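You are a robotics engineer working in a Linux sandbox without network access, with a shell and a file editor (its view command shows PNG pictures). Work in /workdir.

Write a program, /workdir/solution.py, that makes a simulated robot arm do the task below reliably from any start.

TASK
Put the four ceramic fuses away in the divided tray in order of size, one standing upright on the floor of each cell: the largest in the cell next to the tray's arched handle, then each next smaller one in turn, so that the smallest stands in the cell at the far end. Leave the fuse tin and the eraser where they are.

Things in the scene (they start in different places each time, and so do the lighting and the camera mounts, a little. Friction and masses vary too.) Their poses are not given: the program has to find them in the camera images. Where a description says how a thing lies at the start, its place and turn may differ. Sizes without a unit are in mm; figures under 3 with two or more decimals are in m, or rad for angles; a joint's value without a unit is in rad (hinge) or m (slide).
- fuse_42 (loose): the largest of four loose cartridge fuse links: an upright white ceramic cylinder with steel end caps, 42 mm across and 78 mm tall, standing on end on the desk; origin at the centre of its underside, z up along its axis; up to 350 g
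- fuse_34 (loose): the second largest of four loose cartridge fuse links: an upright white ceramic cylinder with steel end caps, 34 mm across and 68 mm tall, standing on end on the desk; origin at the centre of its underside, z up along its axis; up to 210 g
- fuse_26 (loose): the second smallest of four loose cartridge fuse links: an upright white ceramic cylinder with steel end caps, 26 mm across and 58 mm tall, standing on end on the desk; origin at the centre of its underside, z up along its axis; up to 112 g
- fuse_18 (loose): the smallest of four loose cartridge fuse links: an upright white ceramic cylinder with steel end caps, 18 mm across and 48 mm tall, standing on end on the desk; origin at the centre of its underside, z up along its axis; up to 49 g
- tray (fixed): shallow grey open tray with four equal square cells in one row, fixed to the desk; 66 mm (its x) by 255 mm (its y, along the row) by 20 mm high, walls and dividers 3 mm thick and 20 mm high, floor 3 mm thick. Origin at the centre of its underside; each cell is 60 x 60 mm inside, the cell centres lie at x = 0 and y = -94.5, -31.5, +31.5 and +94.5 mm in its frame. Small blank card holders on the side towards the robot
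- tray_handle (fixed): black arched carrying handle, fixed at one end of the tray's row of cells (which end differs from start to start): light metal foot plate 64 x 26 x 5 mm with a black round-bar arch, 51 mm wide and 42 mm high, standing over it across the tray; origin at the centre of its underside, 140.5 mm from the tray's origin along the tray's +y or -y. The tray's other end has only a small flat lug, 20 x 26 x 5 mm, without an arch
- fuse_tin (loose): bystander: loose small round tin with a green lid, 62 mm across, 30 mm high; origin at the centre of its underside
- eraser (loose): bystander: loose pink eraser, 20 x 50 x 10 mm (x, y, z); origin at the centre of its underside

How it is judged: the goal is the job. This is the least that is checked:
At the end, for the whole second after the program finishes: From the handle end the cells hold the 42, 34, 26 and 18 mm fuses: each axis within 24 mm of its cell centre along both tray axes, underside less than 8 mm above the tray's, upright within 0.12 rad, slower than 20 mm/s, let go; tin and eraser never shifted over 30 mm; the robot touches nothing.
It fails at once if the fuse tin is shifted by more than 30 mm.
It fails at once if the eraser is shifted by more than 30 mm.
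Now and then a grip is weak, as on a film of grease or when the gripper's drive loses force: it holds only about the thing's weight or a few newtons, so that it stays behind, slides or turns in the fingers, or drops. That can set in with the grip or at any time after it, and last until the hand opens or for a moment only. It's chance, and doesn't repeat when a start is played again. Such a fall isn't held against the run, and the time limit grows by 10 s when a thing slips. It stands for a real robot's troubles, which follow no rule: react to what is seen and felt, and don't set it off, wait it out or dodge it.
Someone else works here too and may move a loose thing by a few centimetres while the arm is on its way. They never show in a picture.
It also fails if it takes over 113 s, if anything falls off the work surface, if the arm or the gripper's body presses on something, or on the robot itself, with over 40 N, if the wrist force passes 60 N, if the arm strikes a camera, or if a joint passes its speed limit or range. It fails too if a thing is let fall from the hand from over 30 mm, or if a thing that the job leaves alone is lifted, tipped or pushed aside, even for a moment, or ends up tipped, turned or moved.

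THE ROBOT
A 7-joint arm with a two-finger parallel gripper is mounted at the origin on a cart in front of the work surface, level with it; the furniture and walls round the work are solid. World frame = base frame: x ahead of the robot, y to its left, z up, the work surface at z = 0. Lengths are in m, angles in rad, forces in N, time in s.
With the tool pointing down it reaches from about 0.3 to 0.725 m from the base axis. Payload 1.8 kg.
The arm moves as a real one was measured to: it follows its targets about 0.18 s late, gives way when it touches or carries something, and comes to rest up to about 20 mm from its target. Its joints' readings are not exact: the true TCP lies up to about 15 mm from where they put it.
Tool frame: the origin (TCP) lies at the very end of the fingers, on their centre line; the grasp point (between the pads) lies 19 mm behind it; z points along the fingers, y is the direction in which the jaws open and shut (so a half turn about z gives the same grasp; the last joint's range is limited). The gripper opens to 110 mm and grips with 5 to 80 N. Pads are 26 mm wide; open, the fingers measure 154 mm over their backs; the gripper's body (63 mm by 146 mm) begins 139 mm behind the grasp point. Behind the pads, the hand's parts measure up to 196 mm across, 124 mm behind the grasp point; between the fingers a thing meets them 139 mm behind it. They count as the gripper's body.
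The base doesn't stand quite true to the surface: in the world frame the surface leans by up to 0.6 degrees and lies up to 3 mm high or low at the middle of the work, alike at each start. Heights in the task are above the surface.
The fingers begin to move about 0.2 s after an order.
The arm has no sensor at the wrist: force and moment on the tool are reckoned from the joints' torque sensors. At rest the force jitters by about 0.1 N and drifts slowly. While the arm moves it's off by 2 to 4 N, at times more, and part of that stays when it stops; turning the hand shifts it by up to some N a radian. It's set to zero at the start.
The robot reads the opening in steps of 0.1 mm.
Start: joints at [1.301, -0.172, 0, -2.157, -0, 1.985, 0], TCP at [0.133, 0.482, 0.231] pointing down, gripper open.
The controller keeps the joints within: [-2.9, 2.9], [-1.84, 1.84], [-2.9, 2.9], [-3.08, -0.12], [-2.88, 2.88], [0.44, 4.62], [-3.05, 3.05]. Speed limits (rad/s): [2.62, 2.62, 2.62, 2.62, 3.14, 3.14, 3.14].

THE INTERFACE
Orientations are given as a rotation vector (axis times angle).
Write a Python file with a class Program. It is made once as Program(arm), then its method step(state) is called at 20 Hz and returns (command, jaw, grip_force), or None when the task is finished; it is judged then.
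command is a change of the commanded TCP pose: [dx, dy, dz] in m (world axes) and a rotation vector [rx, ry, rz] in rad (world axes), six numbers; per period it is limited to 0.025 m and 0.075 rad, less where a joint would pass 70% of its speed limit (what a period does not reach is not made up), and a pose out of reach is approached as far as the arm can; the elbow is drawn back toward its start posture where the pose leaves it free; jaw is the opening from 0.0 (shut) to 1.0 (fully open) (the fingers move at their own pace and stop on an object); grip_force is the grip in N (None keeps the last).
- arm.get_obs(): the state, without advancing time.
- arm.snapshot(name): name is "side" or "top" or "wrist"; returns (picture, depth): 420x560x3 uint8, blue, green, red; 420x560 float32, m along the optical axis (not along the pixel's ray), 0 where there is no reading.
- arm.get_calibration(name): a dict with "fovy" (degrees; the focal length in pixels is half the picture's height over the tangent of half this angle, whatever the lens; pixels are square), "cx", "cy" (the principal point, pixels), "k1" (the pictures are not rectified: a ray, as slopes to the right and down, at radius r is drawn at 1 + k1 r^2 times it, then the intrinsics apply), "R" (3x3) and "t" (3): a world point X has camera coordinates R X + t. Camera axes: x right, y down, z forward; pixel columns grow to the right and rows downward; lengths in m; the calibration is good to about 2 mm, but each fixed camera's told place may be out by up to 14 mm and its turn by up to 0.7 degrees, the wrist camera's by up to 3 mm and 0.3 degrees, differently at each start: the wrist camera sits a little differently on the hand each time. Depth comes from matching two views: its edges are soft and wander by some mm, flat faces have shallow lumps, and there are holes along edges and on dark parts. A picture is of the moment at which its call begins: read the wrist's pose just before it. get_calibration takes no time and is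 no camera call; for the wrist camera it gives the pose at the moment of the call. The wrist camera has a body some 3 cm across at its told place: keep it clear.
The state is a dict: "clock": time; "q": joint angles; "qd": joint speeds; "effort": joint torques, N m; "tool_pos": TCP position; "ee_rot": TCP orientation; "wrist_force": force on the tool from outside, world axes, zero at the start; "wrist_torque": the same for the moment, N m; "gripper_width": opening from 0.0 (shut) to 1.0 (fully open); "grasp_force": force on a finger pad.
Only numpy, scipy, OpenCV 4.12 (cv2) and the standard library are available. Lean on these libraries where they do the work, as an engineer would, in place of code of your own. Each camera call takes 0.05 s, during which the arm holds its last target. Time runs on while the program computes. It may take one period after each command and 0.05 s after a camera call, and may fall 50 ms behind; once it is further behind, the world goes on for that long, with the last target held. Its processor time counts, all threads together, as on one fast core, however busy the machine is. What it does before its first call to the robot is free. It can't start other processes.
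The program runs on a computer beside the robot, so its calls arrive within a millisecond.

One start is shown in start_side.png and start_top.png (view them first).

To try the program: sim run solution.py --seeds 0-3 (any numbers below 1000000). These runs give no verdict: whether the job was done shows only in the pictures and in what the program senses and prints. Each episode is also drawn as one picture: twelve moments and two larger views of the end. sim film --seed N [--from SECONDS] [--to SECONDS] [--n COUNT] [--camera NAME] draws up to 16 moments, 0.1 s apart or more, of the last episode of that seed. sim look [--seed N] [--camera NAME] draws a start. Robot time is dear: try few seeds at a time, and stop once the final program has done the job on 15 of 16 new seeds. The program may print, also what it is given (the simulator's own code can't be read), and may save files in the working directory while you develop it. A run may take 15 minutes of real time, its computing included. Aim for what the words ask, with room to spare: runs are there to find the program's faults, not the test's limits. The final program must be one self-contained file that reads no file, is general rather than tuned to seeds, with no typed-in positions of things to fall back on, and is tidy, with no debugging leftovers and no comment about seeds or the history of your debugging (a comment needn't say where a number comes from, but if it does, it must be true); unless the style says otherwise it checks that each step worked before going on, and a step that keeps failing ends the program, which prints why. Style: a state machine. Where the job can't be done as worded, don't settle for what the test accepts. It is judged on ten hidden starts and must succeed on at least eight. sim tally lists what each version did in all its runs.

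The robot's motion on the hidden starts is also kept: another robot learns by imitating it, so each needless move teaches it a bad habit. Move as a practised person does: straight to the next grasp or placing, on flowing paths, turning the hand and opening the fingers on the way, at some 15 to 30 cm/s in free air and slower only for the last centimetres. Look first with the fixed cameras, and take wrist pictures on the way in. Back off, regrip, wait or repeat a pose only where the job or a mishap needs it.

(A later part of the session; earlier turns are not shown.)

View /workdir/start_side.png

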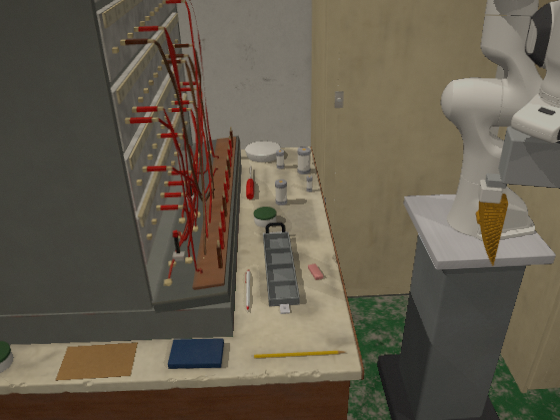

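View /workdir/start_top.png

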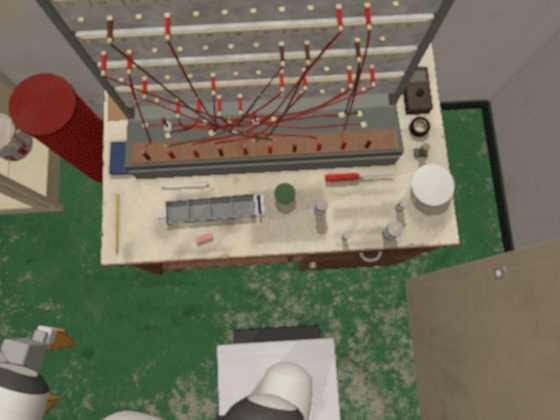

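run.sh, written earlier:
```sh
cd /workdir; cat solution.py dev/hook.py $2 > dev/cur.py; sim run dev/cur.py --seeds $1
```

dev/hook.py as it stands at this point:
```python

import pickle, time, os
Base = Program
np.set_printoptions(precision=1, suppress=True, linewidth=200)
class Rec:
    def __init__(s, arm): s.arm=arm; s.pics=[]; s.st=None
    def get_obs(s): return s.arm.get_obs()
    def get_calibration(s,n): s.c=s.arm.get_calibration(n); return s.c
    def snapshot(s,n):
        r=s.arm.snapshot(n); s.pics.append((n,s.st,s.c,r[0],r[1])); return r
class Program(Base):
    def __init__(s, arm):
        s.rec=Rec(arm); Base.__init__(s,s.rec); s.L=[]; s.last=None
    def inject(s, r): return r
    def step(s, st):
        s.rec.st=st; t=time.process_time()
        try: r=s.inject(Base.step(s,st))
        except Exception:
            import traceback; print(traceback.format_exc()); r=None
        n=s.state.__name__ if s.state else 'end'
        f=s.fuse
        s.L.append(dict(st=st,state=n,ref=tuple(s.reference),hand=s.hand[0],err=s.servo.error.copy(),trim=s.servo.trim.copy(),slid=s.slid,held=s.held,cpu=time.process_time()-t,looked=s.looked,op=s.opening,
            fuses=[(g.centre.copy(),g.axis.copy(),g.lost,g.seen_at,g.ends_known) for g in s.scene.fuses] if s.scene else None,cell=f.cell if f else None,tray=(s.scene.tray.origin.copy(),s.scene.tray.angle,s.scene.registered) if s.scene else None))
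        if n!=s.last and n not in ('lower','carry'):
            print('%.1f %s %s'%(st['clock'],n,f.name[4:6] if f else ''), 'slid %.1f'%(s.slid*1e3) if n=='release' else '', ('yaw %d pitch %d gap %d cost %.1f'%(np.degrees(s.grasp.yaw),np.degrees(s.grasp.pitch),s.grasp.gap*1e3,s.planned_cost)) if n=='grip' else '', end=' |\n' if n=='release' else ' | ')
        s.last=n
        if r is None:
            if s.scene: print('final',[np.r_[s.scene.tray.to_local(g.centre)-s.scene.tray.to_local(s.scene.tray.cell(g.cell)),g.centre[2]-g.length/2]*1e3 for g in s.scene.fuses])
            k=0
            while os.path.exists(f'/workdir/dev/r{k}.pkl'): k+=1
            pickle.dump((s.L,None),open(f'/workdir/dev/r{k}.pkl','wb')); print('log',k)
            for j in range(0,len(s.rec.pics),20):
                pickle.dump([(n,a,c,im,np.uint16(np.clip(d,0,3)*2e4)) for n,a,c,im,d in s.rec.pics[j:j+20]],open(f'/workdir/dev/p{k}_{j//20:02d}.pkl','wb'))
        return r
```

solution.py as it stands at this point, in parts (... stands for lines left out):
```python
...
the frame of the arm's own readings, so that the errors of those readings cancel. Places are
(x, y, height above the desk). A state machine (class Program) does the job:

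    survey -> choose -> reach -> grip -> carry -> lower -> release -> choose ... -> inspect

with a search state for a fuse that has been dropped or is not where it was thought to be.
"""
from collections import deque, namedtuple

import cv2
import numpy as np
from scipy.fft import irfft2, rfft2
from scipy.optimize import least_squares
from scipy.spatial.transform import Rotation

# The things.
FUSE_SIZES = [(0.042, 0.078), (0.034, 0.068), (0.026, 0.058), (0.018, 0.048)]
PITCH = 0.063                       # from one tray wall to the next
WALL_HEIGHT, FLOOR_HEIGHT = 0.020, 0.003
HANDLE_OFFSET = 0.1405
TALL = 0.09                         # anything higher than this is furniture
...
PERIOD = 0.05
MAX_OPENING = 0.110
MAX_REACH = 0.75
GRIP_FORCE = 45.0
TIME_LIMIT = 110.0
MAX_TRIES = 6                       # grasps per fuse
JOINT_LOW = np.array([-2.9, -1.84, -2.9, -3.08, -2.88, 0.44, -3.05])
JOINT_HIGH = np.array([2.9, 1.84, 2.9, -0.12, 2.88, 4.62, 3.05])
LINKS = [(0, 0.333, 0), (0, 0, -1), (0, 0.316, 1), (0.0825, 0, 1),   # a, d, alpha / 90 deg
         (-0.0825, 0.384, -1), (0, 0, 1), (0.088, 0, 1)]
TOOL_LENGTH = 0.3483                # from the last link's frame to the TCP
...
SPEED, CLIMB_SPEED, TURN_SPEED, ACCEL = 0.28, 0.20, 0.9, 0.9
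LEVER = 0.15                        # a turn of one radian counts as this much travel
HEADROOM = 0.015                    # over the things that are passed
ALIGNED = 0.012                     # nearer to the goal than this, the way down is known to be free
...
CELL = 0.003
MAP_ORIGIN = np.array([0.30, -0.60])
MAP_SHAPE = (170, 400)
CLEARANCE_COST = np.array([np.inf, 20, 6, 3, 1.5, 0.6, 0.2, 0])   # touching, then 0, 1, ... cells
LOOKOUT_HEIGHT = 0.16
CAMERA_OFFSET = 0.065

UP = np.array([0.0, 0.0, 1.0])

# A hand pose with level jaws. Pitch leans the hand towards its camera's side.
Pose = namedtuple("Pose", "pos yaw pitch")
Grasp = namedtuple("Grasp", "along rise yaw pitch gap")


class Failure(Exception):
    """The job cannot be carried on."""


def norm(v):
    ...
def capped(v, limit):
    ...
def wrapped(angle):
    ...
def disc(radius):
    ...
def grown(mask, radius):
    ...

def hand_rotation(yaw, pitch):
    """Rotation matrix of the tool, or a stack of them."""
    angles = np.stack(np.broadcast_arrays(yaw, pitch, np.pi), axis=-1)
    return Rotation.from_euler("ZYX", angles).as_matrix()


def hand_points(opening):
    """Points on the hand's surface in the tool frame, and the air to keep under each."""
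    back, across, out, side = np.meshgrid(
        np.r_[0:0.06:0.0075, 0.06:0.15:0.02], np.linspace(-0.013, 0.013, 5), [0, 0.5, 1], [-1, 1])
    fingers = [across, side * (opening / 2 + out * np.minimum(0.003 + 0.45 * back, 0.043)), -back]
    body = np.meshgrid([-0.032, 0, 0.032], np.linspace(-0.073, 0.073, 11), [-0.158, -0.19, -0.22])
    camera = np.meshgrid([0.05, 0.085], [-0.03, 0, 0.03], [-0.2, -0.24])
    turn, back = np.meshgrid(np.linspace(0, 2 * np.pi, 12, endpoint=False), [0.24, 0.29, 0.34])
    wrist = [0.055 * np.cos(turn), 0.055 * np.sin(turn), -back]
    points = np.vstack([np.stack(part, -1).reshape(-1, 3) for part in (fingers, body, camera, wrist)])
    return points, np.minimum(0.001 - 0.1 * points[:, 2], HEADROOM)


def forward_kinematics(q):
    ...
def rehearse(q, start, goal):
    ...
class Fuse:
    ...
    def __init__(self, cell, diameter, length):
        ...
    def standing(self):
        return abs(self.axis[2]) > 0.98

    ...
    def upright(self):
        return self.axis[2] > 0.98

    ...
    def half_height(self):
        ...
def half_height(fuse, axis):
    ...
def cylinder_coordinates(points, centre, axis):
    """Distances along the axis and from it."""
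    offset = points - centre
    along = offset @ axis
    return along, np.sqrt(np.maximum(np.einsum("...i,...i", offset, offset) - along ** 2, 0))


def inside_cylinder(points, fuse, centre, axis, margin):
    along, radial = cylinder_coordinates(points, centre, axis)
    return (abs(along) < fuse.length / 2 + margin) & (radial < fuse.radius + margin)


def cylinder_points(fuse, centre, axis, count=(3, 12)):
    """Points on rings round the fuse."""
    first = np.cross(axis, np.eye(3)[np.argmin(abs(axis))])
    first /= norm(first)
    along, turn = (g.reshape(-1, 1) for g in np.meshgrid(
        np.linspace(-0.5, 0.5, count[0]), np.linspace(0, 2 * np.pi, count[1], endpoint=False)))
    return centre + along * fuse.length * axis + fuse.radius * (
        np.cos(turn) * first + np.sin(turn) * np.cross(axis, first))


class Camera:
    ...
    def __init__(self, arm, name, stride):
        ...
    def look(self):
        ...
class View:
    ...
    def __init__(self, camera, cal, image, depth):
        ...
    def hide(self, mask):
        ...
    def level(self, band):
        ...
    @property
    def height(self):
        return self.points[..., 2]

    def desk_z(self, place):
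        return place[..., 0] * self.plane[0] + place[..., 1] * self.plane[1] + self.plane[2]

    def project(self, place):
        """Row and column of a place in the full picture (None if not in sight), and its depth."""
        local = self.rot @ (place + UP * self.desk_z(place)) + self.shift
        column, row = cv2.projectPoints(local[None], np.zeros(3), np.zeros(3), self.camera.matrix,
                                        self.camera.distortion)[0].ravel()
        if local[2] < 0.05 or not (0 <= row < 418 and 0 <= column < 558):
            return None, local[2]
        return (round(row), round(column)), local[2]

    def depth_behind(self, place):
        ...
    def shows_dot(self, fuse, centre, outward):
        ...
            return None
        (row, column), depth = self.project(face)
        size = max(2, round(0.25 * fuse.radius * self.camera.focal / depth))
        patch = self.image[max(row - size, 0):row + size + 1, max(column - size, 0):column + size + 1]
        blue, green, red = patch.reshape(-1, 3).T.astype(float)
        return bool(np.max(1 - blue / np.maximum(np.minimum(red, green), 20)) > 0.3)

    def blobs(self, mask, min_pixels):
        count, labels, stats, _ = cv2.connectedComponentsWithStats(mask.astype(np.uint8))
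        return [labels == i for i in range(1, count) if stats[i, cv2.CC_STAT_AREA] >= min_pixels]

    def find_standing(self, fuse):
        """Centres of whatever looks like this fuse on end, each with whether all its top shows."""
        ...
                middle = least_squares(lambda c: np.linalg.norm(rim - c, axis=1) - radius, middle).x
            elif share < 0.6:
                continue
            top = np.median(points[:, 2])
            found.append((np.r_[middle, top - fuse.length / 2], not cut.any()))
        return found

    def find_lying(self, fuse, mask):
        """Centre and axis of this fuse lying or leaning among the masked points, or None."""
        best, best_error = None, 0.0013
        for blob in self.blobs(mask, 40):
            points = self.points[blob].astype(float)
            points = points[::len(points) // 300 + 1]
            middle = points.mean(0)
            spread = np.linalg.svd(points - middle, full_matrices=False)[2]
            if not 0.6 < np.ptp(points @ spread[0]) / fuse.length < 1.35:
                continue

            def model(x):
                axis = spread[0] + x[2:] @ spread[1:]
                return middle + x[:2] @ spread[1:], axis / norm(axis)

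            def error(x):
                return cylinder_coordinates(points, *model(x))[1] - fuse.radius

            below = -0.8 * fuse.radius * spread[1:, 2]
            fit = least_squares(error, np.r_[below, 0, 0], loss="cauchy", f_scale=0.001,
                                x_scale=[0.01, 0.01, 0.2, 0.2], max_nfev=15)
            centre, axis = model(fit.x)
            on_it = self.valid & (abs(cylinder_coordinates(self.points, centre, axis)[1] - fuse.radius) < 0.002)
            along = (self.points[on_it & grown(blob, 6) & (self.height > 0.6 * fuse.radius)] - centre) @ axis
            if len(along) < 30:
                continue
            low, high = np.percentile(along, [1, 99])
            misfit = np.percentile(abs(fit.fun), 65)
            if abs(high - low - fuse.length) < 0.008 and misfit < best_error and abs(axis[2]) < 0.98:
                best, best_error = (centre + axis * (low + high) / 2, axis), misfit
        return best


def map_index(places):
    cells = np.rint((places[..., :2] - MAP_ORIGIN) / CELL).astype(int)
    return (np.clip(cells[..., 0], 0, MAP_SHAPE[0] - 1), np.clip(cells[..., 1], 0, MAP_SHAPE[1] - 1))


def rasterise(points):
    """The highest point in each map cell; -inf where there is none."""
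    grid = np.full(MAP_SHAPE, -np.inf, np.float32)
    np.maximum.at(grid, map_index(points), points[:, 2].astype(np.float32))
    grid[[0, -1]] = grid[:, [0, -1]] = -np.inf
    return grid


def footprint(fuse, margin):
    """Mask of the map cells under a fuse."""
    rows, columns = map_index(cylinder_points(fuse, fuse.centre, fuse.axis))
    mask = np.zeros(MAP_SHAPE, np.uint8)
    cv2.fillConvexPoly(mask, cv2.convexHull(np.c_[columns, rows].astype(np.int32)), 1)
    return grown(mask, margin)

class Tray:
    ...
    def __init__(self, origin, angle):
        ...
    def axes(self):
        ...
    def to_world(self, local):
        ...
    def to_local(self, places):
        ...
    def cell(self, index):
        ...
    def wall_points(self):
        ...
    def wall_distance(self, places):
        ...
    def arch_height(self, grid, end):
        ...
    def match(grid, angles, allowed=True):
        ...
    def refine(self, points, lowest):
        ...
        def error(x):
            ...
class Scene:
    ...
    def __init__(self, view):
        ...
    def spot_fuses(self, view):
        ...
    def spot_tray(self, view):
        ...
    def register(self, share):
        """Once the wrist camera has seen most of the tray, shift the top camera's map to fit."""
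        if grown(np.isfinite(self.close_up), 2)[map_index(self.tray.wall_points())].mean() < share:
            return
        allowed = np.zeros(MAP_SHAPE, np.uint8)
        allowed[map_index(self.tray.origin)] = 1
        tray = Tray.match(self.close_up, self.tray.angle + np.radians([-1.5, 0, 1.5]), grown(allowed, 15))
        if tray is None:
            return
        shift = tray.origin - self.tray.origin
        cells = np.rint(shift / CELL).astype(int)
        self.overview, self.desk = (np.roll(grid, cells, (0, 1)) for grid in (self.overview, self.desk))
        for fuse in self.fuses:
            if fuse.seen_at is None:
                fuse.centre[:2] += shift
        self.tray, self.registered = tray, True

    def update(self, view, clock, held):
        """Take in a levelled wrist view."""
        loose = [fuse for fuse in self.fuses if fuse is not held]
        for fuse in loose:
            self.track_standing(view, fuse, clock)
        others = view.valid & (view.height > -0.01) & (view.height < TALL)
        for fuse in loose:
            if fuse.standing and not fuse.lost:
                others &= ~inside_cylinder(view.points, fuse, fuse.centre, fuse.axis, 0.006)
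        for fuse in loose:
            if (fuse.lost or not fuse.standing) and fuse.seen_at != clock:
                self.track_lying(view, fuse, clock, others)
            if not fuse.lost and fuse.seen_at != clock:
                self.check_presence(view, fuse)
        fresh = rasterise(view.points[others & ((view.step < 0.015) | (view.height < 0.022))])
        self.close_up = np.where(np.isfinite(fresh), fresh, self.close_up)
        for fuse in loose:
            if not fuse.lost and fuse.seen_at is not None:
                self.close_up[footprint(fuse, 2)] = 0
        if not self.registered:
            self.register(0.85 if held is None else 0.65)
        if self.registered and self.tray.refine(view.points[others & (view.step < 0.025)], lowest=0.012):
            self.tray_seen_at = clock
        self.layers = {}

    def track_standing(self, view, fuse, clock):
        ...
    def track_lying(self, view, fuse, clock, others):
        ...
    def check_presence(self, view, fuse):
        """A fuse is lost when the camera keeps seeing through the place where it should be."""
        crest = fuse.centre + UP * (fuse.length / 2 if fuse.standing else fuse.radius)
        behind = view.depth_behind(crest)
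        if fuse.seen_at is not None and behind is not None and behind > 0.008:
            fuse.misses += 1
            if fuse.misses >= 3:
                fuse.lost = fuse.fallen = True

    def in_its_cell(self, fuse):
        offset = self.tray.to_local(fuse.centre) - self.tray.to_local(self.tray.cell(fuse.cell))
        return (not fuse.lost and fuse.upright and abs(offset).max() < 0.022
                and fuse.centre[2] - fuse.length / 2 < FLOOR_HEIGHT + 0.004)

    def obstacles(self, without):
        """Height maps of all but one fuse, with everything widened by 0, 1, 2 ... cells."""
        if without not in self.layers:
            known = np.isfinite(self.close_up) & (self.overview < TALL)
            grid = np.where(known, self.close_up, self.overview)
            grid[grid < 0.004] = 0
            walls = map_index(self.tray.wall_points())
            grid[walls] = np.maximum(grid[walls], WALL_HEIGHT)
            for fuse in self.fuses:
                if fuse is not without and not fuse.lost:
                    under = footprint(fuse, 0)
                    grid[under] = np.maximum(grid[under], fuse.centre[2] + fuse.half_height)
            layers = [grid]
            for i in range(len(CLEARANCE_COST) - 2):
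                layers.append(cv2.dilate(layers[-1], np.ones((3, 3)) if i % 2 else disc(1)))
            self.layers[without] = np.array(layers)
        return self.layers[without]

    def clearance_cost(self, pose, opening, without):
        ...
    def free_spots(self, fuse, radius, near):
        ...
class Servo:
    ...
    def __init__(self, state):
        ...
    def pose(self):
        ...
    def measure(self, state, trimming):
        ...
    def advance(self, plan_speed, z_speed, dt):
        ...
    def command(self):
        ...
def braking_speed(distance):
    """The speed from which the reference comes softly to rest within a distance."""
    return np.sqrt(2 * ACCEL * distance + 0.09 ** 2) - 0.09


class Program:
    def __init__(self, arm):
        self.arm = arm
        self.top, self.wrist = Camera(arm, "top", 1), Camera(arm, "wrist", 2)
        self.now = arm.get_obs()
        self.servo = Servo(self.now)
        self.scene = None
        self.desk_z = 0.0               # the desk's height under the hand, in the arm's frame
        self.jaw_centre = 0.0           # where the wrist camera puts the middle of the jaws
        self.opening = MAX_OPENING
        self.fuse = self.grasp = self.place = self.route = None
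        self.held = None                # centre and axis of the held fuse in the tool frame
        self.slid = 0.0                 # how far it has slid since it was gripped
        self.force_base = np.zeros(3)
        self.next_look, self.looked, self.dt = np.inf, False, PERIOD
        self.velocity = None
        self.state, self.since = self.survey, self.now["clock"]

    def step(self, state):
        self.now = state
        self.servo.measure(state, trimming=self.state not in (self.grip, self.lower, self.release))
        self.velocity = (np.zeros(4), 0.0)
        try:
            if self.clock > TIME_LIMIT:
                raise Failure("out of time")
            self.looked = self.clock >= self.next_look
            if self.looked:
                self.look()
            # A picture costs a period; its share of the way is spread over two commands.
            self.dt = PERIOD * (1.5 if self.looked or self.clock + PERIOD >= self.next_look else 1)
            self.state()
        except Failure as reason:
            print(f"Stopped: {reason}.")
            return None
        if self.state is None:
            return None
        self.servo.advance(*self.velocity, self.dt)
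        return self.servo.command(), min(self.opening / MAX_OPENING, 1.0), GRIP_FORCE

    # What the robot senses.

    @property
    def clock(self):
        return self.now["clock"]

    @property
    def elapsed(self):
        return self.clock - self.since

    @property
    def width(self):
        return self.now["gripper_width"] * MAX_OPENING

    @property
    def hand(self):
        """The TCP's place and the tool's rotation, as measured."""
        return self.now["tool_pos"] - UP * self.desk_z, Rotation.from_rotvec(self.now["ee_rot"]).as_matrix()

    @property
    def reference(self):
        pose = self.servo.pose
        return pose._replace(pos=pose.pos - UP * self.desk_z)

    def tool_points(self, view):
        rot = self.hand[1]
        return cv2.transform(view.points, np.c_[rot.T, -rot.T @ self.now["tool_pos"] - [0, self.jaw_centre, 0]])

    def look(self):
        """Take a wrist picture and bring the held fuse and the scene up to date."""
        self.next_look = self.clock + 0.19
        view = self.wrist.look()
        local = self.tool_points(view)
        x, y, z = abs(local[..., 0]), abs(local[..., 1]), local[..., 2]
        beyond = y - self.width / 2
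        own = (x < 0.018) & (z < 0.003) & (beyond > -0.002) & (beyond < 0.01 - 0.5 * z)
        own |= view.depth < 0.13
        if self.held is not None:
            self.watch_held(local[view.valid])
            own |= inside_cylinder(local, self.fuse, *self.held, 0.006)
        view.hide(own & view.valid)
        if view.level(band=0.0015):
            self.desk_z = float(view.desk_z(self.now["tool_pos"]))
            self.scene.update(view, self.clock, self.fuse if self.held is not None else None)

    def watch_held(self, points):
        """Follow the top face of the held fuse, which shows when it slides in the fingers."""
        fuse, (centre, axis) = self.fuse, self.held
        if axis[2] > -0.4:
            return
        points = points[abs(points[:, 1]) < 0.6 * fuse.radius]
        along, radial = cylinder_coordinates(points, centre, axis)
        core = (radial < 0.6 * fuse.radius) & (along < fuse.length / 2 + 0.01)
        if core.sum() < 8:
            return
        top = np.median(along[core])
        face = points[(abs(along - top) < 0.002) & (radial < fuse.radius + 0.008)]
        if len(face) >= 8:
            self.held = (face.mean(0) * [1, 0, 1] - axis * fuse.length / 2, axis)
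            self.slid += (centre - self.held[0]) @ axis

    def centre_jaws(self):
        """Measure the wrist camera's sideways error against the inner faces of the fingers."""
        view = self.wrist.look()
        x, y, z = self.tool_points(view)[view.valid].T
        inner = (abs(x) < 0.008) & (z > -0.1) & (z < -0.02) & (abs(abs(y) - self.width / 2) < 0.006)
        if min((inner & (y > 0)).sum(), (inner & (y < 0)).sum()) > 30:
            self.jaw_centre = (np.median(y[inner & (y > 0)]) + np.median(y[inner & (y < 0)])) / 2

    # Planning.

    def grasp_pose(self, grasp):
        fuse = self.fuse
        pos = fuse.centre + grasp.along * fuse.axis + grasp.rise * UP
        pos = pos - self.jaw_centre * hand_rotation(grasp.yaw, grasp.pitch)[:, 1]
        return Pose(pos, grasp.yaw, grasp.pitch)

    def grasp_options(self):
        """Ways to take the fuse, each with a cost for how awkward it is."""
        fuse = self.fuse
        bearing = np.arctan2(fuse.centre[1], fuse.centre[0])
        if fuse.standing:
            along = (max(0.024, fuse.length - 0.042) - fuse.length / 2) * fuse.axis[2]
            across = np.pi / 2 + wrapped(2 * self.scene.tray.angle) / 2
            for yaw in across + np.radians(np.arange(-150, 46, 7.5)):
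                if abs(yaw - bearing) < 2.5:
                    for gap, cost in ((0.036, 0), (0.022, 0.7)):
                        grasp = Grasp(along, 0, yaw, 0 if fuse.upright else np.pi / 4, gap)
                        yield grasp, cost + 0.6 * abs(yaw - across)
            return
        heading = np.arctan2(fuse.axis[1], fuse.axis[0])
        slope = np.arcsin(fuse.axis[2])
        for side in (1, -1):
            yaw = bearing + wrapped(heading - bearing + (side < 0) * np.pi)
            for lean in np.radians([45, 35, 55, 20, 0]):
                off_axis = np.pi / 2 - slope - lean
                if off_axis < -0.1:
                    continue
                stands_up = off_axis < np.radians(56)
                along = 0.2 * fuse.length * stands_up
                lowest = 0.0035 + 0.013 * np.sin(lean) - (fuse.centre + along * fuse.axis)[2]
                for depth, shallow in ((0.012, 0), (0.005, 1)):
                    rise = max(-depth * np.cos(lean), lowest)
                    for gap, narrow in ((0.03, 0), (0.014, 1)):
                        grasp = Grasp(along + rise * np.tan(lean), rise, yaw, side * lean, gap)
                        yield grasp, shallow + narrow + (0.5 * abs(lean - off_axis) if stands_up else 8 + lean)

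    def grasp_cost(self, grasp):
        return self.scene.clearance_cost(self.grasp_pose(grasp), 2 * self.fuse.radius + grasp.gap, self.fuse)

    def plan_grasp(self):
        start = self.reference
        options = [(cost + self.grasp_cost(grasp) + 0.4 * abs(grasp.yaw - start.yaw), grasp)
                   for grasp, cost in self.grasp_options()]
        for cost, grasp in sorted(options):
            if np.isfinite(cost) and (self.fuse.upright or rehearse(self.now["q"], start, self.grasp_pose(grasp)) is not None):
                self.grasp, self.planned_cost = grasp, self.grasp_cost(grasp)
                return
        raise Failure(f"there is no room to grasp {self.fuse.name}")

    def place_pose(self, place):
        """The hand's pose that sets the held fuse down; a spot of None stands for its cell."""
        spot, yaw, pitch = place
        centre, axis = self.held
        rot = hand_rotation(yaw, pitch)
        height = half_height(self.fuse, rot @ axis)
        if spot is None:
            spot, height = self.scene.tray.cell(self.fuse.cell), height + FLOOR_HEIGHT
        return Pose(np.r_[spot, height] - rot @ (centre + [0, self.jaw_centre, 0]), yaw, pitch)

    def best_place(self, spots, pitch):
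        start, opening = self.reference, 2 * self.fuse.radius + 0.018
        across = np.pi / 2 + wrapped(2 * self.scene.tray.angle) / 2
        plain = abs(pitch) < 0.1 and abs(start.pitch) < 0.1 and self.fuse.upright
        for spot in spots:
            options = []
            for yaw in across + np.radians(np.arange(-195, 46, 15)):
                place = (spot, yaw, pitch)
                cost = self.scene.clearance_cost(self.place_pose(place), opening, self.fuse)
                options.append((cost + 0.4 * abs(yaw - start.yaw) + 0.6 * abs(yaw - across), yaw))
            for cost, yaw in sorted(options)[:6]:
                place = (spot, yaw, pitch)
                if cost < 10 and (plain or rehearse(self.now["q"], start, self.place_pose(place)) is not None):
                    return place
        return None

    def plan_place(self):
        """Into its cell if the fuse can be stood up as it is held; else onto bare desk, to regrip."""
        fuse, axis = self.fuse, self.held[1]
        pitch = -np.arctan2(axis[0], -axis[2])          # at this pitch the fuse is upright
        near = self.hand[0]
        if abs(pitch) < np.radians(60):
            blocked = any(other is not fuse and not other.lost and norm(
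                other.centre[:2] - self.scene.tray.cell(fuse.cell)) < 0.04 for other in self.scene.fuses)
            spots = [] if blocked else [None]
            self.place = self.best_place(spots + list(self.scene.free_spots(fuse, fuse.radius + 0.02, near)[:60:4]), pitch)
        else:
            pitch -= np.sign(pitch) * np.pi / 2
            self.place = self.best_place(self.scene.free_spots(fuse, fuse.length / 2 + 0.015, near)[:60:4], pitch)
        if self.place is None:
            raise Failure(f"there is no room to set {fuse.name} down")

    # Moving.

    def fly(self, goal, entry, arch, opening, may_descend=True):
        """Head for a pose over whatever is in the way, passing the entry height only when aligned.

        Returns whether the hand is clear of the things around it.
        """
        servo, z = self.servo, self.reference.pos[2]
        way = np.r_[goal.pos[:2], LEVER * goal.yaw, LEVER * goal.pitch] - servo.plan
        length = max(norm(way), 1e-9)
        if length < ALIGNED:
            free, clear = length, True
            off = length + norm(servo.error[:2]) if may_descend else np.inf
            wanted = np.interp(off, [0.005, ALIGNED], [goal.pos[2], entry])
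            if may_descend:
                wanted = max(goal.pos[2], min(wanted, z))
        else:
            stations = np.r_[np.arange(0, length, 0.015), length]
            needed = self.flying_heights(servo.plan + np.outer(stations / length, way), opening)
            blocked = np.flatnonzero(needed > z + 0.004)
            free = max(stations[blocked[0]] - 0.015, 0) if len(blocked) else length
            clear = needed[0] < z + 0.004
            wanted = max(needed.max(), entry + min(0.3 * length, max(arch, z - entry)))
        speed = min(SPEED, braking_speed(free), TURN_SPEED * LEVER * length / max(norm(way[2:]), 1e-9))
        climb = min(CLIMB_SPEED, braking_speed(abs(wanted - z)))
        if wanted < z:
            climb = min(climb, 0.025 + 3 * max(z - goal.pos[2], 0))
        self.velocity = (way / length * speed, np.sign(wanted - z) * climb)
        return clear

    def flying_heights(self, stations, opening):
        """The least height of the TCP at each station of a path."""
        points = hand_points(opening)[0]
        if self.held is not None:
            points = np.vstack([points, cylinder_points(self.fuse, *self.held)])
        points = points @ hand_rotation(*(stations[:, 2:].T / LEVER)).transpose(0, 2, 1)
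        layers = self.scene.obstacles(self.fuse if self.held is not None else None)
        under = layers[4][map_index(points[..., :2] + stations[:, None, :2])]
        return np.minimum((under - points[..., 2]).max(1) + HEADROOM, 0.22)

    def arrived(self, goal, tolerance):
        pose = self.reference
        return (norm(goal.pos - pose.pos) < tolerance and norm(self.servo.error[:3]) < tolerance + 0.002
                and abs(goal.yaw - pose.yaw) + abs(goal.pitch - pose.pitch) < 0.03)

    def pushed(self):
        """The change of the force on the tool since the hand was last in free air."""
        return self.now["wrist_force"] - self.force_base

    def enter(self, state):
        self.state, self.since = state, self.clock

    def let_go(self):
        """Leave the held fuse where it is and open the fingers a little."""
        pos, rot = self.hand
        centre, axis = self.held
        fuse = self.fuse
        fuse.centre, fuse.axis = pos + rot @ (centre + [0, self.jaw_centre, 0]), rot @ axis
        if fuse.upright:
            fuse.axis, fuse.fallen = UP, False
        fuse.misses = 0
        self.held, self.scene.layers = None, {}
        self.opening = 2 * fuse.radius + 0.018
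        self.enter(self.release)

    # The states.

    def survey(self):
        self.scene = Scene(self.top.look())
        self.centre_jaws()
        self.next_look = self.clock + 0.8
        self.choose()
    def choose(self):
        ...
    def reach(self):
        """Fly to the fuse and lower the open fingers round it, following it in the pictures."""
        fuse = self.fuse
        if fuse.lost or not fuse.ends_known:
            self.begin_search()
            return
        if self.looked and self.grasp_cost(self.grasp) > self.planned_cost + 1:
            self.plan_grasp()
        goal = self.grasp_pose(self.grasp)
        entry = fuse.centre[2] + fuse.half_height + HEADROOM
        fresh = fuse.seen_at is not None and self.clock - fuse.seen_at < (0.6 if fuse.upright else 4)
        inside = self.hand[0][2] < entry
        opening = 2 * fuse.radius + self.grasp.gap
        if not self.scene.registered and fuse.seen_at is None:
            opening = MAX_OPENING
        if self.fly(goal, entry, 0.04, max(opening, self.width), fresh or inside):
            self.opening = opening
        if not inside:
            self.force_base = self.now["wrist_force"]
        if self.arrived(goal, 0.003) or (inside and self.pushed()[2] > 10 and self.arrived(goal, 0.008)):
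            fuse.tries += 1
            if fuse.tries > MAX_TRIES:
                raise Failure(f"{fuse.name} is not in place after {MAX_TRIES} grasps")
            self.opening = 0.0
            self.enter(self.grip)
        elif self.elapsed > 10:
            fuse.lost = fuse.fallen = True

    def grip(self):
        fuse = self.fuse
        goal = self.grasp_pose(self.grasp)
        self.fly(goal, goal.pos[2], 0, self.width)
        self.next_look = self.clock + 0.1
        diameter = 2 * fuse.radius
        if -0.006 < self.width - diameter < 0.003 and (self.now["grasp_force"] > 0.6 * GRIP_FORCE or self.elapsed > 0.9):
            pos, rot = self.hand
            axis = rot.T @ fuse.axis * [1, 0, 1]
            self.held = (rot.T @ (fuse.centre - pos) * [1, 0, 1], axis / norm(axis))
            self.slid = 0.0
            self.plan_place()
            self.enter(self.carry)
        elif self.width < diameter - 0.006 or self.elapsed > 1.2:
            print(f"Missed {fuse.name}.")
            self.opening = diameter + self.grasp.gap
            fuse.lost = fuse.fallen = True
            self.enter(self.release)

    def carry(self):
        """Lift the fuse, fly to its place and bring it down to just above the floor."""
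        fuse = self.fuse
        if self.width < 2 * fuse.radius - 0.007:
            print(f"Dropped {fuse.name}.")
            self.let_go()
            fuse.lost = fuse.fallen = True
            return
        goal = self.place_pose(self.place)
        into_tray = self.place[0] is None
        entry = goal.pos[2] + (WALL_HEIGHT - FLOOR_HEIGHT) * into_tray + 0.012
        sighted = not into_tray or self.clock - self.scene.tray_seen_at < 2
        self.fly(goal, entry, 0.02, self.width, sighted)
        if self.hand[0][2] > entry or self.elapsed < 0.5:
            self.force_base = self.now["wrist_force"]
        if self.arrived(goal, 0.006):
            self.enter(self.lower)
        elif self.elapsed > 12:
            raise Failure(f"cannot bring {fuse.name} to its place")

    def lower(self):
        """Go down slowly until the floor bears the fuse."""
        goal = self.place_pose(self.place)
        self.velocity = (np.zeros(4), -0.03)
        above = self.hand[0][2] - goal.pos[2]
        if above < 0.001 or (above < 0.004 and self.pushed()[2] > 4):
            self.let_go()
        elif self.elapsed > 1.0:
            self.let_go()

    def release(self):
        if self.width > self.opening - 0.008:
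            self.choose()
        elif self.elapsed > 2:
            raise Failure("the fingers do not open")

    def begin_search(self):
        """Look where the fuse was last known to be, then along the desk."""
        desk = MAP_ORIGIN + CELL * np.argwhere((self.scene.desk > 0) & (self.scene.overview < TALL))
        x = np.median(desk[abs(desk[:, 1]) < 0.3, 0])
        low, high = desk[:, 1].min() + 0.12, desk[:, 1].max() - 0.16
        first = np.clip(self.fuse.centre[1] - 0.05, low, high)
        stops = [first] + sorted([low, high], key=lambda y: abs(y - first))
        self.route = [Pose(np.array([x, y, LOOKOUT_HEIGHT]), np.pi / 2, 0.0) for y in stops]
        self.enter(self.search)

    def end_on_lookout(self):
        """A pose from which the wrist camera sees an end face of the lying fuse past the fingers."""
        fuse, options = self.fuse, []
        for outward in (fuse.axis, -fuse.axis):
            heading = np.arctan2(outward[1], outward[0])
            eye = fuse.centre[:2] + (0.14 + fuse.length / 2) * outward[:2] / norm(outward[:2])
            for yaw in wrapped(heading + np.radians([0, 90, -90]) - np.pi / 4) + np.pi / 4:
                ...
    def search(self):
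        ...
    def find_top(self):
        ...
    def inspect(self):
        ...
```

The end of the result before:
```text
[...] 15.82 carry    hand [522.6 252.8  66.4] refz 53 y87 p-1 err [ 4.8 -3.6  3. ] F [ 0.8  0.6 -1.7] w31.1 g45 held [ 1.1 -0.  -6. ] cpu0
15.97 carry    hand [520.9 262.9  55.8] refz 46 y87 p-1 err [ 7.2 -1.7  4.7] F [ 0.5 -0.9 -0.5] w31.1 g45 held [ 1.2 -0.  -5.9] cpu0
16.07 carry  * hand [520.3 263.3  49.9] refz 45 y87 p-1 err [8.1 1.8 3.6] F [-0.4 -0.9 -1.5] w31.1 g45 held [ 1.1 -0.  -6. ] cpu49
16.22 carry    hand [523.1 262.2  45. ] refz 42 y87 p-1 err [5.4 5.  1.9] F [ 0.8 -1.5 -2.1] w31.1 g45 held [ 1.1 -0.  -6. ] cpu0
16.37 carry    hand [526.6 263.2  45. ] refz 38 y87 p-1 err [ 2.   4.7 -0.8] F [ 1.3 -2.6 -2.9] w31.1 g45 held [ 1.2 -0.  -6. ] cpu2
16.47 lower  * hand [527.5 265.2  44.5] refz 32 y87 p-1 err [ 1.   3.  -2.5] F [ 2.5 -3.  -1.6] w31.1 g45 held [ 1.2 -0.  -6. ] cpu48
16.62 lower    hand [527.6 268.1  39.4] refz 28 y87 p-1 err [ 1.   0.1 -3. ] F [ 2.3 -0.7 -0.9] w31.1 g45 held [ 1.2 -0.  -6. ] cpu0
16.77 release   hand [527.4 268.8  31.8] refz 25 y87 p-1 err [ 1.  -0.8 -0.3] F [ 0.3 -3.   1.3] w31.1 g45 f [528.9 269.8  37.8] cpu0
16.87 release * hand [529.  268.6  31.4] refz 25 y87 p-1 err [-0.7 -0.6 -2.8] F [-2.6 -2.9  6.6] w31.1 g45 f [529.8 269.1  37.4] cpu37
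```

```bash
cd /workdir; python3 - <<'E'
exec(open('dev/ed.py').read())
rep("from scipy.fft","from scipy import ndimage\nfrom scipy.fft")
rep("from collections import deque, namedtuple\n","from collections import deque, namedtuple\nfrom functools import lru_cache\n")
rep("def hand_points(opening):","@lru_cache(maxsize=64)\ndef hand_points(opening):")
rep("(np.roll(grid, cells, (0, 1)) for grid","(ndimage.shift(grid, cells, order=0) for grid")
rep("""Grasp = namedtuple("Grasp", "along rise yaw pitch gap")
""","""# The TCP's offset from the fuse's centre (along its axis, and up), the hand's turn, the spare opening.
Grasp = namedtuple("Grasp", "along rise yaw pitch gap")
# Where the held fuse is set down (a spot of None is its cell), the hand's turn, and whether it lies.
Place = namedtuple("Place", "spot yaw lying")
""")
between("def inside_cylinder(","def cylinder_points(",'''def surface_distance(points, fuse, centre, axis):
    """How far points lie outside the fuse; negative inside it."""
    along, radial = cylinder_coordinates(points, centre, axis)
    return np.maximum(abs(along) - fuse.length / 2, radial - fuse.radius)


''')
rep("~inside_cylinder(view.points, fuse, fuse.centre, fuse.axis, 0.006)","surface_distance(view.points, fuse, fuse.centre, fuse.axis) > 0.006")
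rep("inside_cylinder(local, self.fuse, *self.held, 0.006)","surface_distance(local, self.fuse, *self.held) < 0.006")
between("    def project(self","    def blobs(",'''    def project(self, places):
        """Rows and columns of places in the full picture, and their depths."""
        local = (places + np.outer(self.desk_z(places), UP)) @ self.rot.T + self.shift
        pixels = cv2.projectPoints(local, np.zeros(3), np.zeros(3), self.camera.matrix,
                                   self.camera.distortion)[0].reshape(-1, 2)
        columns, rows = np.rint(np.clip(pixels, 0, [559, 419])).astype(int).T
        return rows, columns, local[:, 2]

    def depth_behind(self, places):
        """How far behind each place the surface seen there lies; NaN where it cannot be told."""
        rows, columns, depths = self.project(np.atleast_2d(places))
        pixels = rows // self.camera.stride, columns // self.camera.stride
        return np.where(self.valid[pixels], self.depth[pixels] - depths, np.nan)

    def shows_dot(self, fuse, centre, outward):
        """Whether an end face bears the top's yellow dot; None if the face is not in sight."""
        face = centre + outward * fuse.length / 2
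        sight = self.eye - face
        if sight @ outward < 0.25 * norm(sight) or not self.depth_behind(face)[0] > -0.012:
            return None
        (row,), (column,), (depth,) = self.project(face[None])
        size = max(2, round(0.25 * fuse.radius * self.camera.focal / depth))
        patch = self.image[max(row - size, 0):row + size + 1, max(column - size, 0):column + size + 1]
        blue, green, red = patch.reshape(-1, 3).T.astype(float)
        return bool(np.max(1 - blue / np.maximum(np.minimum(red, green), 20)) > 0.3)

''')
between("    def find_lying(","def map_index(",'''    def find_lying(self, fuse, mask):
        """Centre and axis of this fuse lying or leaning among the masked points, or None."""
        fits = []
        for blob in self.blobs(mask, 40):
            points = self.points[blob].astype(float)
            points = points[::len(points) // 200 + 1]
            middle = points.mean(0)
            directions = np.linalg.svd(points - middle, full_matrices=False)[2]
            long, wide = np.ptp(points @ directions[:2].T, axis=0)
            if not (1.4 * fuse.radius < long < 1.35 * fuse.length and fuse.radius < wide < 3 * fuse.radius):
                continue
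            guesses = [(middle - 0.8 * fuse.radius * UP, directions[0])]
            crest = points[points[:, 2].argmax()]
            if crest[2] > 2 * fuse.radius + 0.02:
                face = points[points[:, 2] > crest[2] - 0.8 * fuse.radius]
                normal = np.linalg.svd(face - face.mean(0), full_matrices=False)[2][-1]
                normal *= np.sign(normal[2])
                guesses.append((face.mean(0) - normal * fuse.length / 2, normal))
            fits += [self.fit_fuse(fuse, blob, points, *guess) for guess in guesses]
        fits = [fit for fit in fits if fit is not None]
        return min(fits, key=lambda fit: fit[0])[1:] if fits else None

    def fit_fuse(self, fuse, blob, points, centre, axis):
        """Misfit, centre and axis of the fuse fitted to a blob; None if the picture belies it."""
        def model(x):
            return centre + x[:3], (axis + x[3:]) / norm(axis + x[3:])

        fit = least_squares(lambda x: np.r_[surface_distance(points, fuse, *model(x)), x[:3] / 100, x[3:] / 1000],
                            np.zeros(6), loss="cauchy", f_scale=0.001, x_scale=[0.01] * 3 + [0.2] * 3,
                            max_nfev=15, ftol=1e-3)
        centre, axis = model(fit.x)
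        misfit = np.percentile(abs(fit.fun), 70)
        if misfit > 0.0015 or not -0.003 < centre[2] - half_height(fuse, axis) < 0.035 or abs(axis[2]) > 0.995:
            return None
        if abs(axis[2]) < 0.5:      # the ends hardly show, so centre it on its side
            around = self.points[self.valid & grown(blob, 6) & (self.height > centre[2] - fuse.length * abs(axis[2]) / 2)]
            along, radial = cylinder_coordinates(around, centre, axis)
            along = along[abs(radial - fuse.radius) < 0.0015]
            if len(along) < 30 or abs(np.ptp(along) - fuse.length) > 0.007:
                return None
            centre = centre + axis * (along.min() + along.max()) / 2
        behind = self.depth_behind(centre + 0.7 * (cylinder_points(fuse, centre, axis, (5, 8)) - centre))
        if np.isnan(behind).mean() > 0.3 or (behind > 0.003).mean() > 0.1:
            return None
        return misfit, centre, axis


''')
between("        crest = fuse.centre + UP","    def in_its_cell",'''        crest = fuse.centre + UP * (fuse.length / 2 - 0.003 if fuse.standing else 0)
        if fuse.seen_at is not None and view.depth_behind(crest)[0] > 0.005:
            fuse.misses += 1
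            if fuse.misses >= 3:
                fuse.lost = fuse.fallen = True

''')
rep("if fuse is not without and not fuse.lost:","if fuse is not without:")
rep("return abs(self.axis[2]) > 0.98","return abs(self.axis[2]) > 0.995")
rep("return self.axis[2] > 0.98","return self.axis[2] > 0.995")
between("    def watch_held(","    def centre_jaws(",'''    def watch_held(self, points):
        """Follow the top face of the held fuse, which shows how it slides or turns in the fingers."""
        fuse, (centre, axis) = self.fuse, self.held
        if axis[2] > -0.4:
            return
        points = points[abs(points[:, 1]) < 0.5 * fuse.radius]
        along, radial = cylinder_coordinates(points, centre, axis)
        near = (radial < fuse.radius + 0.01) & (along < fuse.length / 2 + 0.015) & (along > -fuse.length / 2)
        if near.sum() < 20:
            return
        face = points[near & (along > np.percentile(along[near], 90) - 0.6 * fuse.radius)]
        dx, dz, x, z = cv2.fitLine(np.float32(face[:, ::2]), cv2.DIST_WELSCH, 0.001, 1e-4, 1e-2).ravel()
        normal = np.array([dz, 0, -dx], float) * np.sign(dz * axis[0] - dx * axis[2])
        face = points[near & (abs((points - [x, 0, z]) @ normal) < 0.0015)]
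        if len(face) < 15 or not 1.4 < np.ptp(face[:, ::2] @ [dx, dz]) / fuse.radius < 2.6:
            return
        top = face.mean(0) * [1, 0, 1]
        if self.gripped_top is None:
            self.gripped_top = top
        self.slid = norm(top - self.gripped_top)
        if self.slid > 0.002 and normal @ axis < np.cos(0.07):
            axis = normal
        self.held = (top - axis * fuse.length / 2, axis)

''')
rep("""        self.slid = 0.0                 # how far it has slid since it was gripped
""","""        self.gripped_top = None         # where its top was when it was gripped
        self.slid = 0.0                 # how far the top has moved from there
        self.slack_since = None         # since when the pads' force has been low
        self.rescuing = False           # whether it is being set down because the grip is failing
""")
between("    def place_pose(","    # Moving.",'''    def place_pose(self, place):
        """The hand's pose that sets the held fuse down."""
        centre, axis = self.held
        pitch = -np.arctan2(axis[0], -axis[2])          # at this pitch the fuse is upright
        pitch -= place.lying * np.sign(pitch) * np.pi / 2
        rot = hand_rotation(place.yaw, pitch)
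        spot, height = place.spot, half_height(self.fuse, rot @ axis)
        if spot is None:
            spot, height = self.scene.tray.cell(self.fuse.cell), height + FLOOR_HEIGHT
        return Pose(np.r_[spot, height] - rot @ (centre + [0, self.jaw_centre, 0]), place.yaw, pitch)

    def place_options(self, soonest):
        """The fuse's cell if it can be stood there as it is held, then bare desk to regrip it on."""
        fuse, scene = self.fuse, self.scene
        lying = self.held[1][2] > -0.45
        cell = scene.tray.cell(fuse.cell)
        stop = self.servo.plan[:2] + 0.1 * self.servo.plan_speed[:2]
        taken = any(other is not fuse and norm(other.centre[:2] - cell) < 0.045 for other in scene.fuses)
        if not (lying or taken or (soonest and norm(cell - stop) > 0.1)):
            yield None, False
        for lying in (True,) if lying else (False, True):
            for spot in scene.free_spots(fuse, (fuse.length / 2 if lying else fuse.radius) + 0.018, stop)[:90:6]:
                yield spot, lying

    def plan_place(self, soonest=False):
        start, opening = self.reference, 2 * self.fuse.radius + 0.018
        for spot, lying in self.place_options(soonest):
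            options = []
            for yaw in np.r_[start.yaw, self.across + np.radians(np.arange(-195, 46, 15))]:
                pose = self.place_pose(Place(spot, yaw, lying))
                cost = self.scene.clearance_cost(pose, opening, self.fuse) + 0.4 * abs(yaw - start.yaw)
                if lying:       # so that it can be taken with the hand leaning along the desk
                    cost += 3 * abs(np.cos(yaw - np.arctan2(spot[1], spot[0]) / 2))
                elif spot is None:
                    cost += 0.6 * abs(yaw - self.across)
                options.append((cost, yaw, pose))
            for cost, yaw, pose in sorted(options, key=lambda option: option[0])[:5]:
                if cost < 10 and self.can_reach(pose):
                    self.place = Place(spot, yaw, lying)
                    return
        raise Failure(f"there is no room to set {self.fuse.name} down")

    def can_reach(self, goal):
        start = self.reference
        turn = goal.yaw - np.arctan2(goal.pos[1], goal.pos[0])
        if max(abs(start.pitch), abs(goal.pitch)) < 0.1 and abs(turn) < 2.3:
            return True
        return rehearse(self.now["q"], start, goal) is not None

''')
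rep("(self.fuse.upright or rehearse(self.now[\"q\"], start, self.grasp_pose(grasp)) is not None)","self.can_reach(self.grasp_pose(grasp))")
rep("""            across = np.pi / 2 + wrapped(2 * self.scene.tray.angle) / 2
            for yaw in across + np.radians(np.arange(-150, 46, 7.5)):
                if abs(yaw - bearing) < 2.5:
                    for gap, cost in ((0.036, 0), (0.022, 0.7)):
                        grasp = Grasp(along, 0, yaw, 0 if fuse.upright else np.pi / 4, gap)
                        yield grasp, cost + 0.6 * abs(yaw - across)
""","""            for yaw in self.across + np.radians(np.arange(-150, 46, 7.5)):
                for gap, narrow in ((0.036, 0), (0.022, 0.7)):
                    grasp = Grasp(along, 0, yaw, 0 if fuse.upright else np.pi / 4, gap)
                    yield grasp, narrow + 0.6 * abs(yaw - self.across)
""")
rep("""    def grasp_pose(self, grasp):""",'''    @property
    def across(self):
        """The hand's yaw at which the jaws open across the tray's row."""
        return np.pi / 2 + wrapped(2 * self.scene.tray.angle) / 2

    def grasp_pose(self, grasp):''')
rep("""            wanted = max(needed.max(), entry + min(0.3 * length, max(arch, z - entry)))
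""","""            wanted = max(needed.max(), entry + min(0.3 * length, max(arch, z - entry)))
""")
rep("self.fly(goal, entry, 0.04, max(opening, self.width), fresh or inside)","self.fly(goal, entry, 0.04, max(opening, self.opening), fresh or inside)")
rep("entry = fuse.centre[2] + fuse.half_height + HEADROOM","entry = fuse.centre[2] + fuse.half_height + 0.02")
between("    def grip(self):","    def begin_search(",'''    def grip(self):
        """Close the fingers and check by their opening and force that they hold the fuse."""
        fuse = self.fuse
        goal = self.grasp_pose(self.grasp)
        self.fly(goal, goal.pos[2], 0, self.opening)
        self.next_look = self.clock + 0.1
        diameter = 2 * fuse.radius
        if -0.006 < self.width - diameter < 0.003 and self.now["grasp_force"] > 0.6 * GRIP_FORCE:
            pos, rot = self.hand
            axis = rot.T @ fuse.axis * [1, 0, 1]
            self.held = (rot.T @ (fuse.centre - pos) * [1, 0, 1], axis / norm(axis))
            self.gripped_top, self.slid, self.slack_since, self.rescuing = None, 0.0, None, False
            self.next_look = self.clock
            self.plan_place()
            self.enter(self.lift)
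        elif self.width < diameter - 0.006 or self.elapsed > 1.0:
            print(f"No firm hold on {fuse.name}; gripping again.")
            self.opening = diameter + self.grasp.gap
            self.enter(self.release)

    def lift(self):
        """Go straight up until a picture has shown that the fuse comes along."""
        if not self.keeps_hold():
            return
        start = self.grasp_pose(self.grasp).pos[2]
        self.velocity = (np.zeros(4), min(CLIMB_SPEED, braking_speed(max(start + 0.04 - self.reference.pos[2], 0))))
        if self.looked and self.hand[0][2] > start + 0.008:
            self.enter(self.carry)
            self.carry()
        elif self.elapsed > 2:
            raise Failure(f"cannot lift {self.fuse.name}")

    def carry(self):
        """Fly the fuse to its place and bring it down to just above the floor."""
        if not self.keeps_hold():
            return
        goal = self.place_pose(self.place)
        into_tray = self.place.spot is None
        entry = goal.pos[2] + (WALL_HEIGHT - FLOOR_HEIGHT) * into_tray + HEADROOM
        sighted = not into_tray or self.clock - self.scene.tray_seen_at < 2
        self.fly(goal, entry, 0.02, 2 * self.fuse.radius, sighted)
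        if self.hand[0][2] > entry:
            self.force_base = self.now["wrist_force"]
        if self.arrived(goal, 0.006):
            self.enter(self.lower)
        elif self.elapsed > 12:
            raise Failure(f"cannot bring {self.fuse.name} to its place")

    def lower(self):
        """Go down slowly until the floor bears the fuse."""
        if not self.keeps_hold():
            return
        self.velocity = (np.zeros(4), -0.03)
        above = self.hand[0][2] - self.place_pose(self.place).pos[2]
        if above < 0.001 or (above < 0.004 and self.pushed()[2] > 4):
            self.let_go()
        elif self.pushed()[2] > 12 or self.elapsed > 1.5:
            print(f"Something is in the way of {self.fuse.name}; it goes down there and is looked at.")
            self.let_go()

    def release(self):
        if self.width > self.opening - 0.008:
            self.choose()
        elif self.elapsed > 2:
            raise Failure("the fingers do not open")

''')
rep("""    # The states.
""",'''    def keeps_hold(self):
        """React to a failing grip. False if the fuse has left the hand."""
        fuse = self.fuse
        if self.width < 2 * fuse.radius - 0.008:
            print(f"Dropped {fuse.name}.")
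            self.let_go()
            fuse.centre[2], fuse.axis = fuse.length / 2, UP
            fuse.lost = fuse.fallen = True
            return False
        if self.now["grasp_force"] > 0.3 * GRIP_FORCE:
            self.slack_since = None
        elif self.slack_since is None:
            self.slack_since = self.clock
        slack = self.slack_since is not None and self.clock - self.slack_since > 0.08
        if self.state == self.lower or not (slack or self.slid > 0.004):
            return True
        pos, rot = self.hand
        centre, axis = self.held
        if self.looked and self.slid > 0.004 and (pos + rot @ centre)[2] - half_height(fuse, rot @ axis) < 0.004:
            print(f"The fingers slid off {fuse.name}; gripping again.")
            self.let_go()
            return False
        if not self.rescuing:
            print(f"The grip on {fuse.name} is failing; setting it down.")
            self.rescuing = True
            self.plan_place(soonest=True)
            self.enter(self.carry)
        return True

    # The states.
''')
rep("self.next_look = self.clock + 0.19","self.next_look = self.clock + (0.14 if self.state == self.lift or self.slid > 0.002 else 0.19)")
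rep("        self.held, self.scene.layers = None, {}\n","        self.held, self.slid, self.scene.layers = None, 0.0, {}\n")
rep("""        if fuse.upright:
            fuse.axis, fuse.fallen = UP, False
""","""        if fuse.axis[2] > 0.98:
            fuse.axis, fuse.fallen = UP, False
""")
rep("""        if self.clock > TIME""" if False else "(self.grip, self.lower, self.release)","(self.grip, self.lower, self.release)")
save()
h=open('dev/hook.py').read()
h=h.replace("not in ('lower','carry')","not in ('lower','carry','lift')").replace("'slid %.1f'%(s.slid*1e3)","'slid %.1f'%(1e3*max(l['slid'] for l in s.L[-60:]))")
open('dev/hook.py','w').write(h)
E
cat > dev/drop.py <<'E'
# fault injection: open the fingers briefly during one carry
_rng=np.random.default_rng()
def inject(s,r):
    if r is None: return r
    if not hasattr(s,'inj'):
        s.inj=dict(cell=int(_rng.choice(CELLS)),frac=_rng.uniform(*FRAC),t=None); print('inject',s.inj)
    j=s.inj
    if j['t'] is None and s.state==s.carry and s.fuse.cell==j['cell']:
        d=norm(s.reference.pos[:2]-s.scene.tray.cell(j['cell'])); j.setdefault('d0',d)
        if d<j['d0']*(1-j['frac']): j['t']=s.clock
    if j['t'] is not None and s.clock-j['t']<.25:
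        return r[0],(2*s.fuse.radius+.006)/.11,r[2]
    return r
Program.inject=inject
CELLS=[0,1,2,3];FRAC=(0.05,.95)
E
rm dev/r*.pkl dev/p*.pkl; bash dev/run.sh 8-10 dev/drop.py
```

```text
seed 8: ran (33.54 s, 0.39 s of it while the program computed)
  peaks (forces smoothed over 0.04 s; joint_speed as a share of its limit): {'wrist_N': 6.8, 'joint_speed': 0.42}; upsets: ['fuse_42 was moved 16 mm at 2.9 s']
  printed:
    inject {'cell': 3, 'frac': 0.7351042399615372, 't': None}
    0.0 reach 42   | 4.2 grip 42  yaw 95 pitch 0 gap 36 cost 0.0 | 7.9 release 42 slid 0.3  |
    8.2 reach 34   | 11.0 grip 34  yaw 65 pitch 0 gap 36 cost 0.0 | The fingers slid off the 34 mm fuse; gripping again.
    11.8 release 34 slid 0.1  |
    12.1 reach 34   | 13.0 grip 34  yaw 72 pitch 0 gap 36 cost 0.0 | 16.3 release 34 slid 0.3  |
    16.6 reach 26   | 19.9 grip 26  yaw 95 pitch 0 gap 36 cost 0.0 | 23.6 release 26 slid 0.5  |
    23.9 reach 18   | 27.1 grip 18  yaw 95 pitch 0 gap 36 cost 0.0 | The grip on the 18 mm fuse is failing; setting it down.
    Dropped the 18 mm fuse.
    29.7 release 18 slid 0.2  |
    30.1 search 18   | 30.7 find_top 18   | Stopped: there is no room to grasp the 18 mm fuse.
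    final [array([2.6, 3.6, 3.3]), array([2.2, 4.5, 3.2]), array([2.8, 0.6, 3.3]), array([-31.8, -57. , -15.8])]
    log 0
seed 9: ran (50.05 s, 0.6 s of it while the program computed)
  peaks (forces smoothed over 0.04 s; joint_speed as a share of its limit): {'wrist_N': 6.79, 'joint_speed': 0.46}; upsets: ['fuse_42 was moved 22 mm at 3.1 s']
  printed:
    inject {'cell': 3, 'frac': 0.796817826754234, 't': None}
    0.0 reach 42   | 4.1 grip 42  yaw 93 pitch 0 gap 36 cost 0.0 | 8.1 release 42 slid 0.2  |
    8.4 reach 34   | 11.1 grip 34  yaw 140 pitch 0 gap 36 cost 0.2 | 14.2 release 34 slid 0.2  |
    14.6 reach 26   | 17.8 grip 26  yaw 95 pitch 0 gap 36 cost 0.0 | 21.1 release 26 slid 0.4  |
    21.4 reach 18   | 24.4 grip 18  yaw 95 pitch 0 gap 36 cost 0.0 | The grip on the 18 mm fuse is failing; setting it down.
    26.9 release 18 slid 5.5  |
    27.2 reach 18   | 27.5 grip 18  yaw 95 pitch 0 gap 36 cost 0.0 | The fingers slid off the 18 mm fuse; gripping again.
    28.2 release 18 slid 5.5  |
    28.6 reach 18   | 29.1 grip 18  yaw 95 pitch 0 gap 36 cost 0.0 | The grip on the 18 mm fuse is failing; setting it down.
    Dropped the 18 mm fuse.
    31.5 release 18 slid 0.7  |
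    31.9 search 18   | 32.0 reach 18   | 41.0 grip 18  yaw 69 pitch 0 gap 30 cost 20.0 | 43.3 release 18 slid 0.0  |
    43.6 reach 18   | 45.4 grip 18  yaw 80 pitch -45 gap 30 cost 0.0 | No firm hold on the 18 mm fuse; gripping again.
    45.8 release 18 slid 0.0  |
    46.2 reach 18   | 46.7 grip 18  yaw 84 pitch -45 gap 30 cost 0.0 | No firm hold on the 18 mm fuse; gripping again.
    47.0 release 18 slid 0.0  |
    47.4 reach 18   | Stopped: the 18 mm fuse is not in place after 6 grasps.
    final [array([7.9, 5.9, 3. ]), array([2.6, 2.3, 2.6]), array([3.9, 2.9, 2.8]), array([  -6. , -167.8,  -15.8])]
    log 1
seed 10: ran (112.28 s, 1.18 s of it while the program computed)
  peaks (forces smoothed over 0.04 s; joint_speed as a share of its limit): {'wrist_N': 9.41, 'joint_speed': 0.62}
  printed:
    inject {'cell': 2, 'frac': 0.3865385721346577, 't': None}
    0.0 reach 42   | 3.8 grip 42  yaw 83 pitch 0 gap 36 cost 0.0 | 6.3 release 42 slid 0.1  |
    6.6 reach 34   | 9.0 grip 34  yaw 47 pitch 0 gap 36 cost 0.0 | 12.8 release 34 slid 0.2  |
    13.1 reach 26   | 16.0 grip 26  yaw 84 pitch 0 gap 36 cost 0.0 | The grip on the 26 mm fuse is failing; setting it down.
    Dropped the 26 mm fuse.
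    18.1 release 26 slid 0.2  |
    18.4 search 26   | 19.1 find_top 26   | 19.9 reach 26   | 22.4 grip 26  yaw 152 pitch 0 gap 14 cost 0.2 | 25.0 release 26 slid 0.0  |
    25.3 reach 26   | 27.4 grip 26  yaw 85 pitch 45 gap 30 cost 0.0 | No firm hold on the 26 mm fuse; gripping again.
    27.7 release 26 slid 0.0  |
    28.1 reach 26   | 28.6 grip 26  yaw 85 pitch 45 gap 30 cost 0.0 | 34.1 release 26 slid 1.5  |
    34.5 reach 18   | 44.7 search 18   | 44.8 reach 18   | 54.9 search 18   | 55.0 reach 18   | 65.1 search 18   | 65.2 reach 18   | 75.3 search 18   | 75.4 reach 18   | 85.5 search 18   | 85.6 reach 18   | 95.7 search 18   | 95.8 reach 18   | 105.9 search 18   | 106.0 reach 18   | Stopped: out of time.
    final [array([-1.3, -2.3,  3.2]), array([-5.6, -9.5,  3.2]), array([-6.9, -0.7,  3.1]), array([-40.2, 632.7,   0.2])]
    log 2
seed 8 drawn, picture: /workdir/pics/film_22_8.png
seed 9 drawn, picture: /workdir/pics/film_22_9.png
seed 10 drawn, picture: /workdir/pics/film_22_10.png
3 run
```

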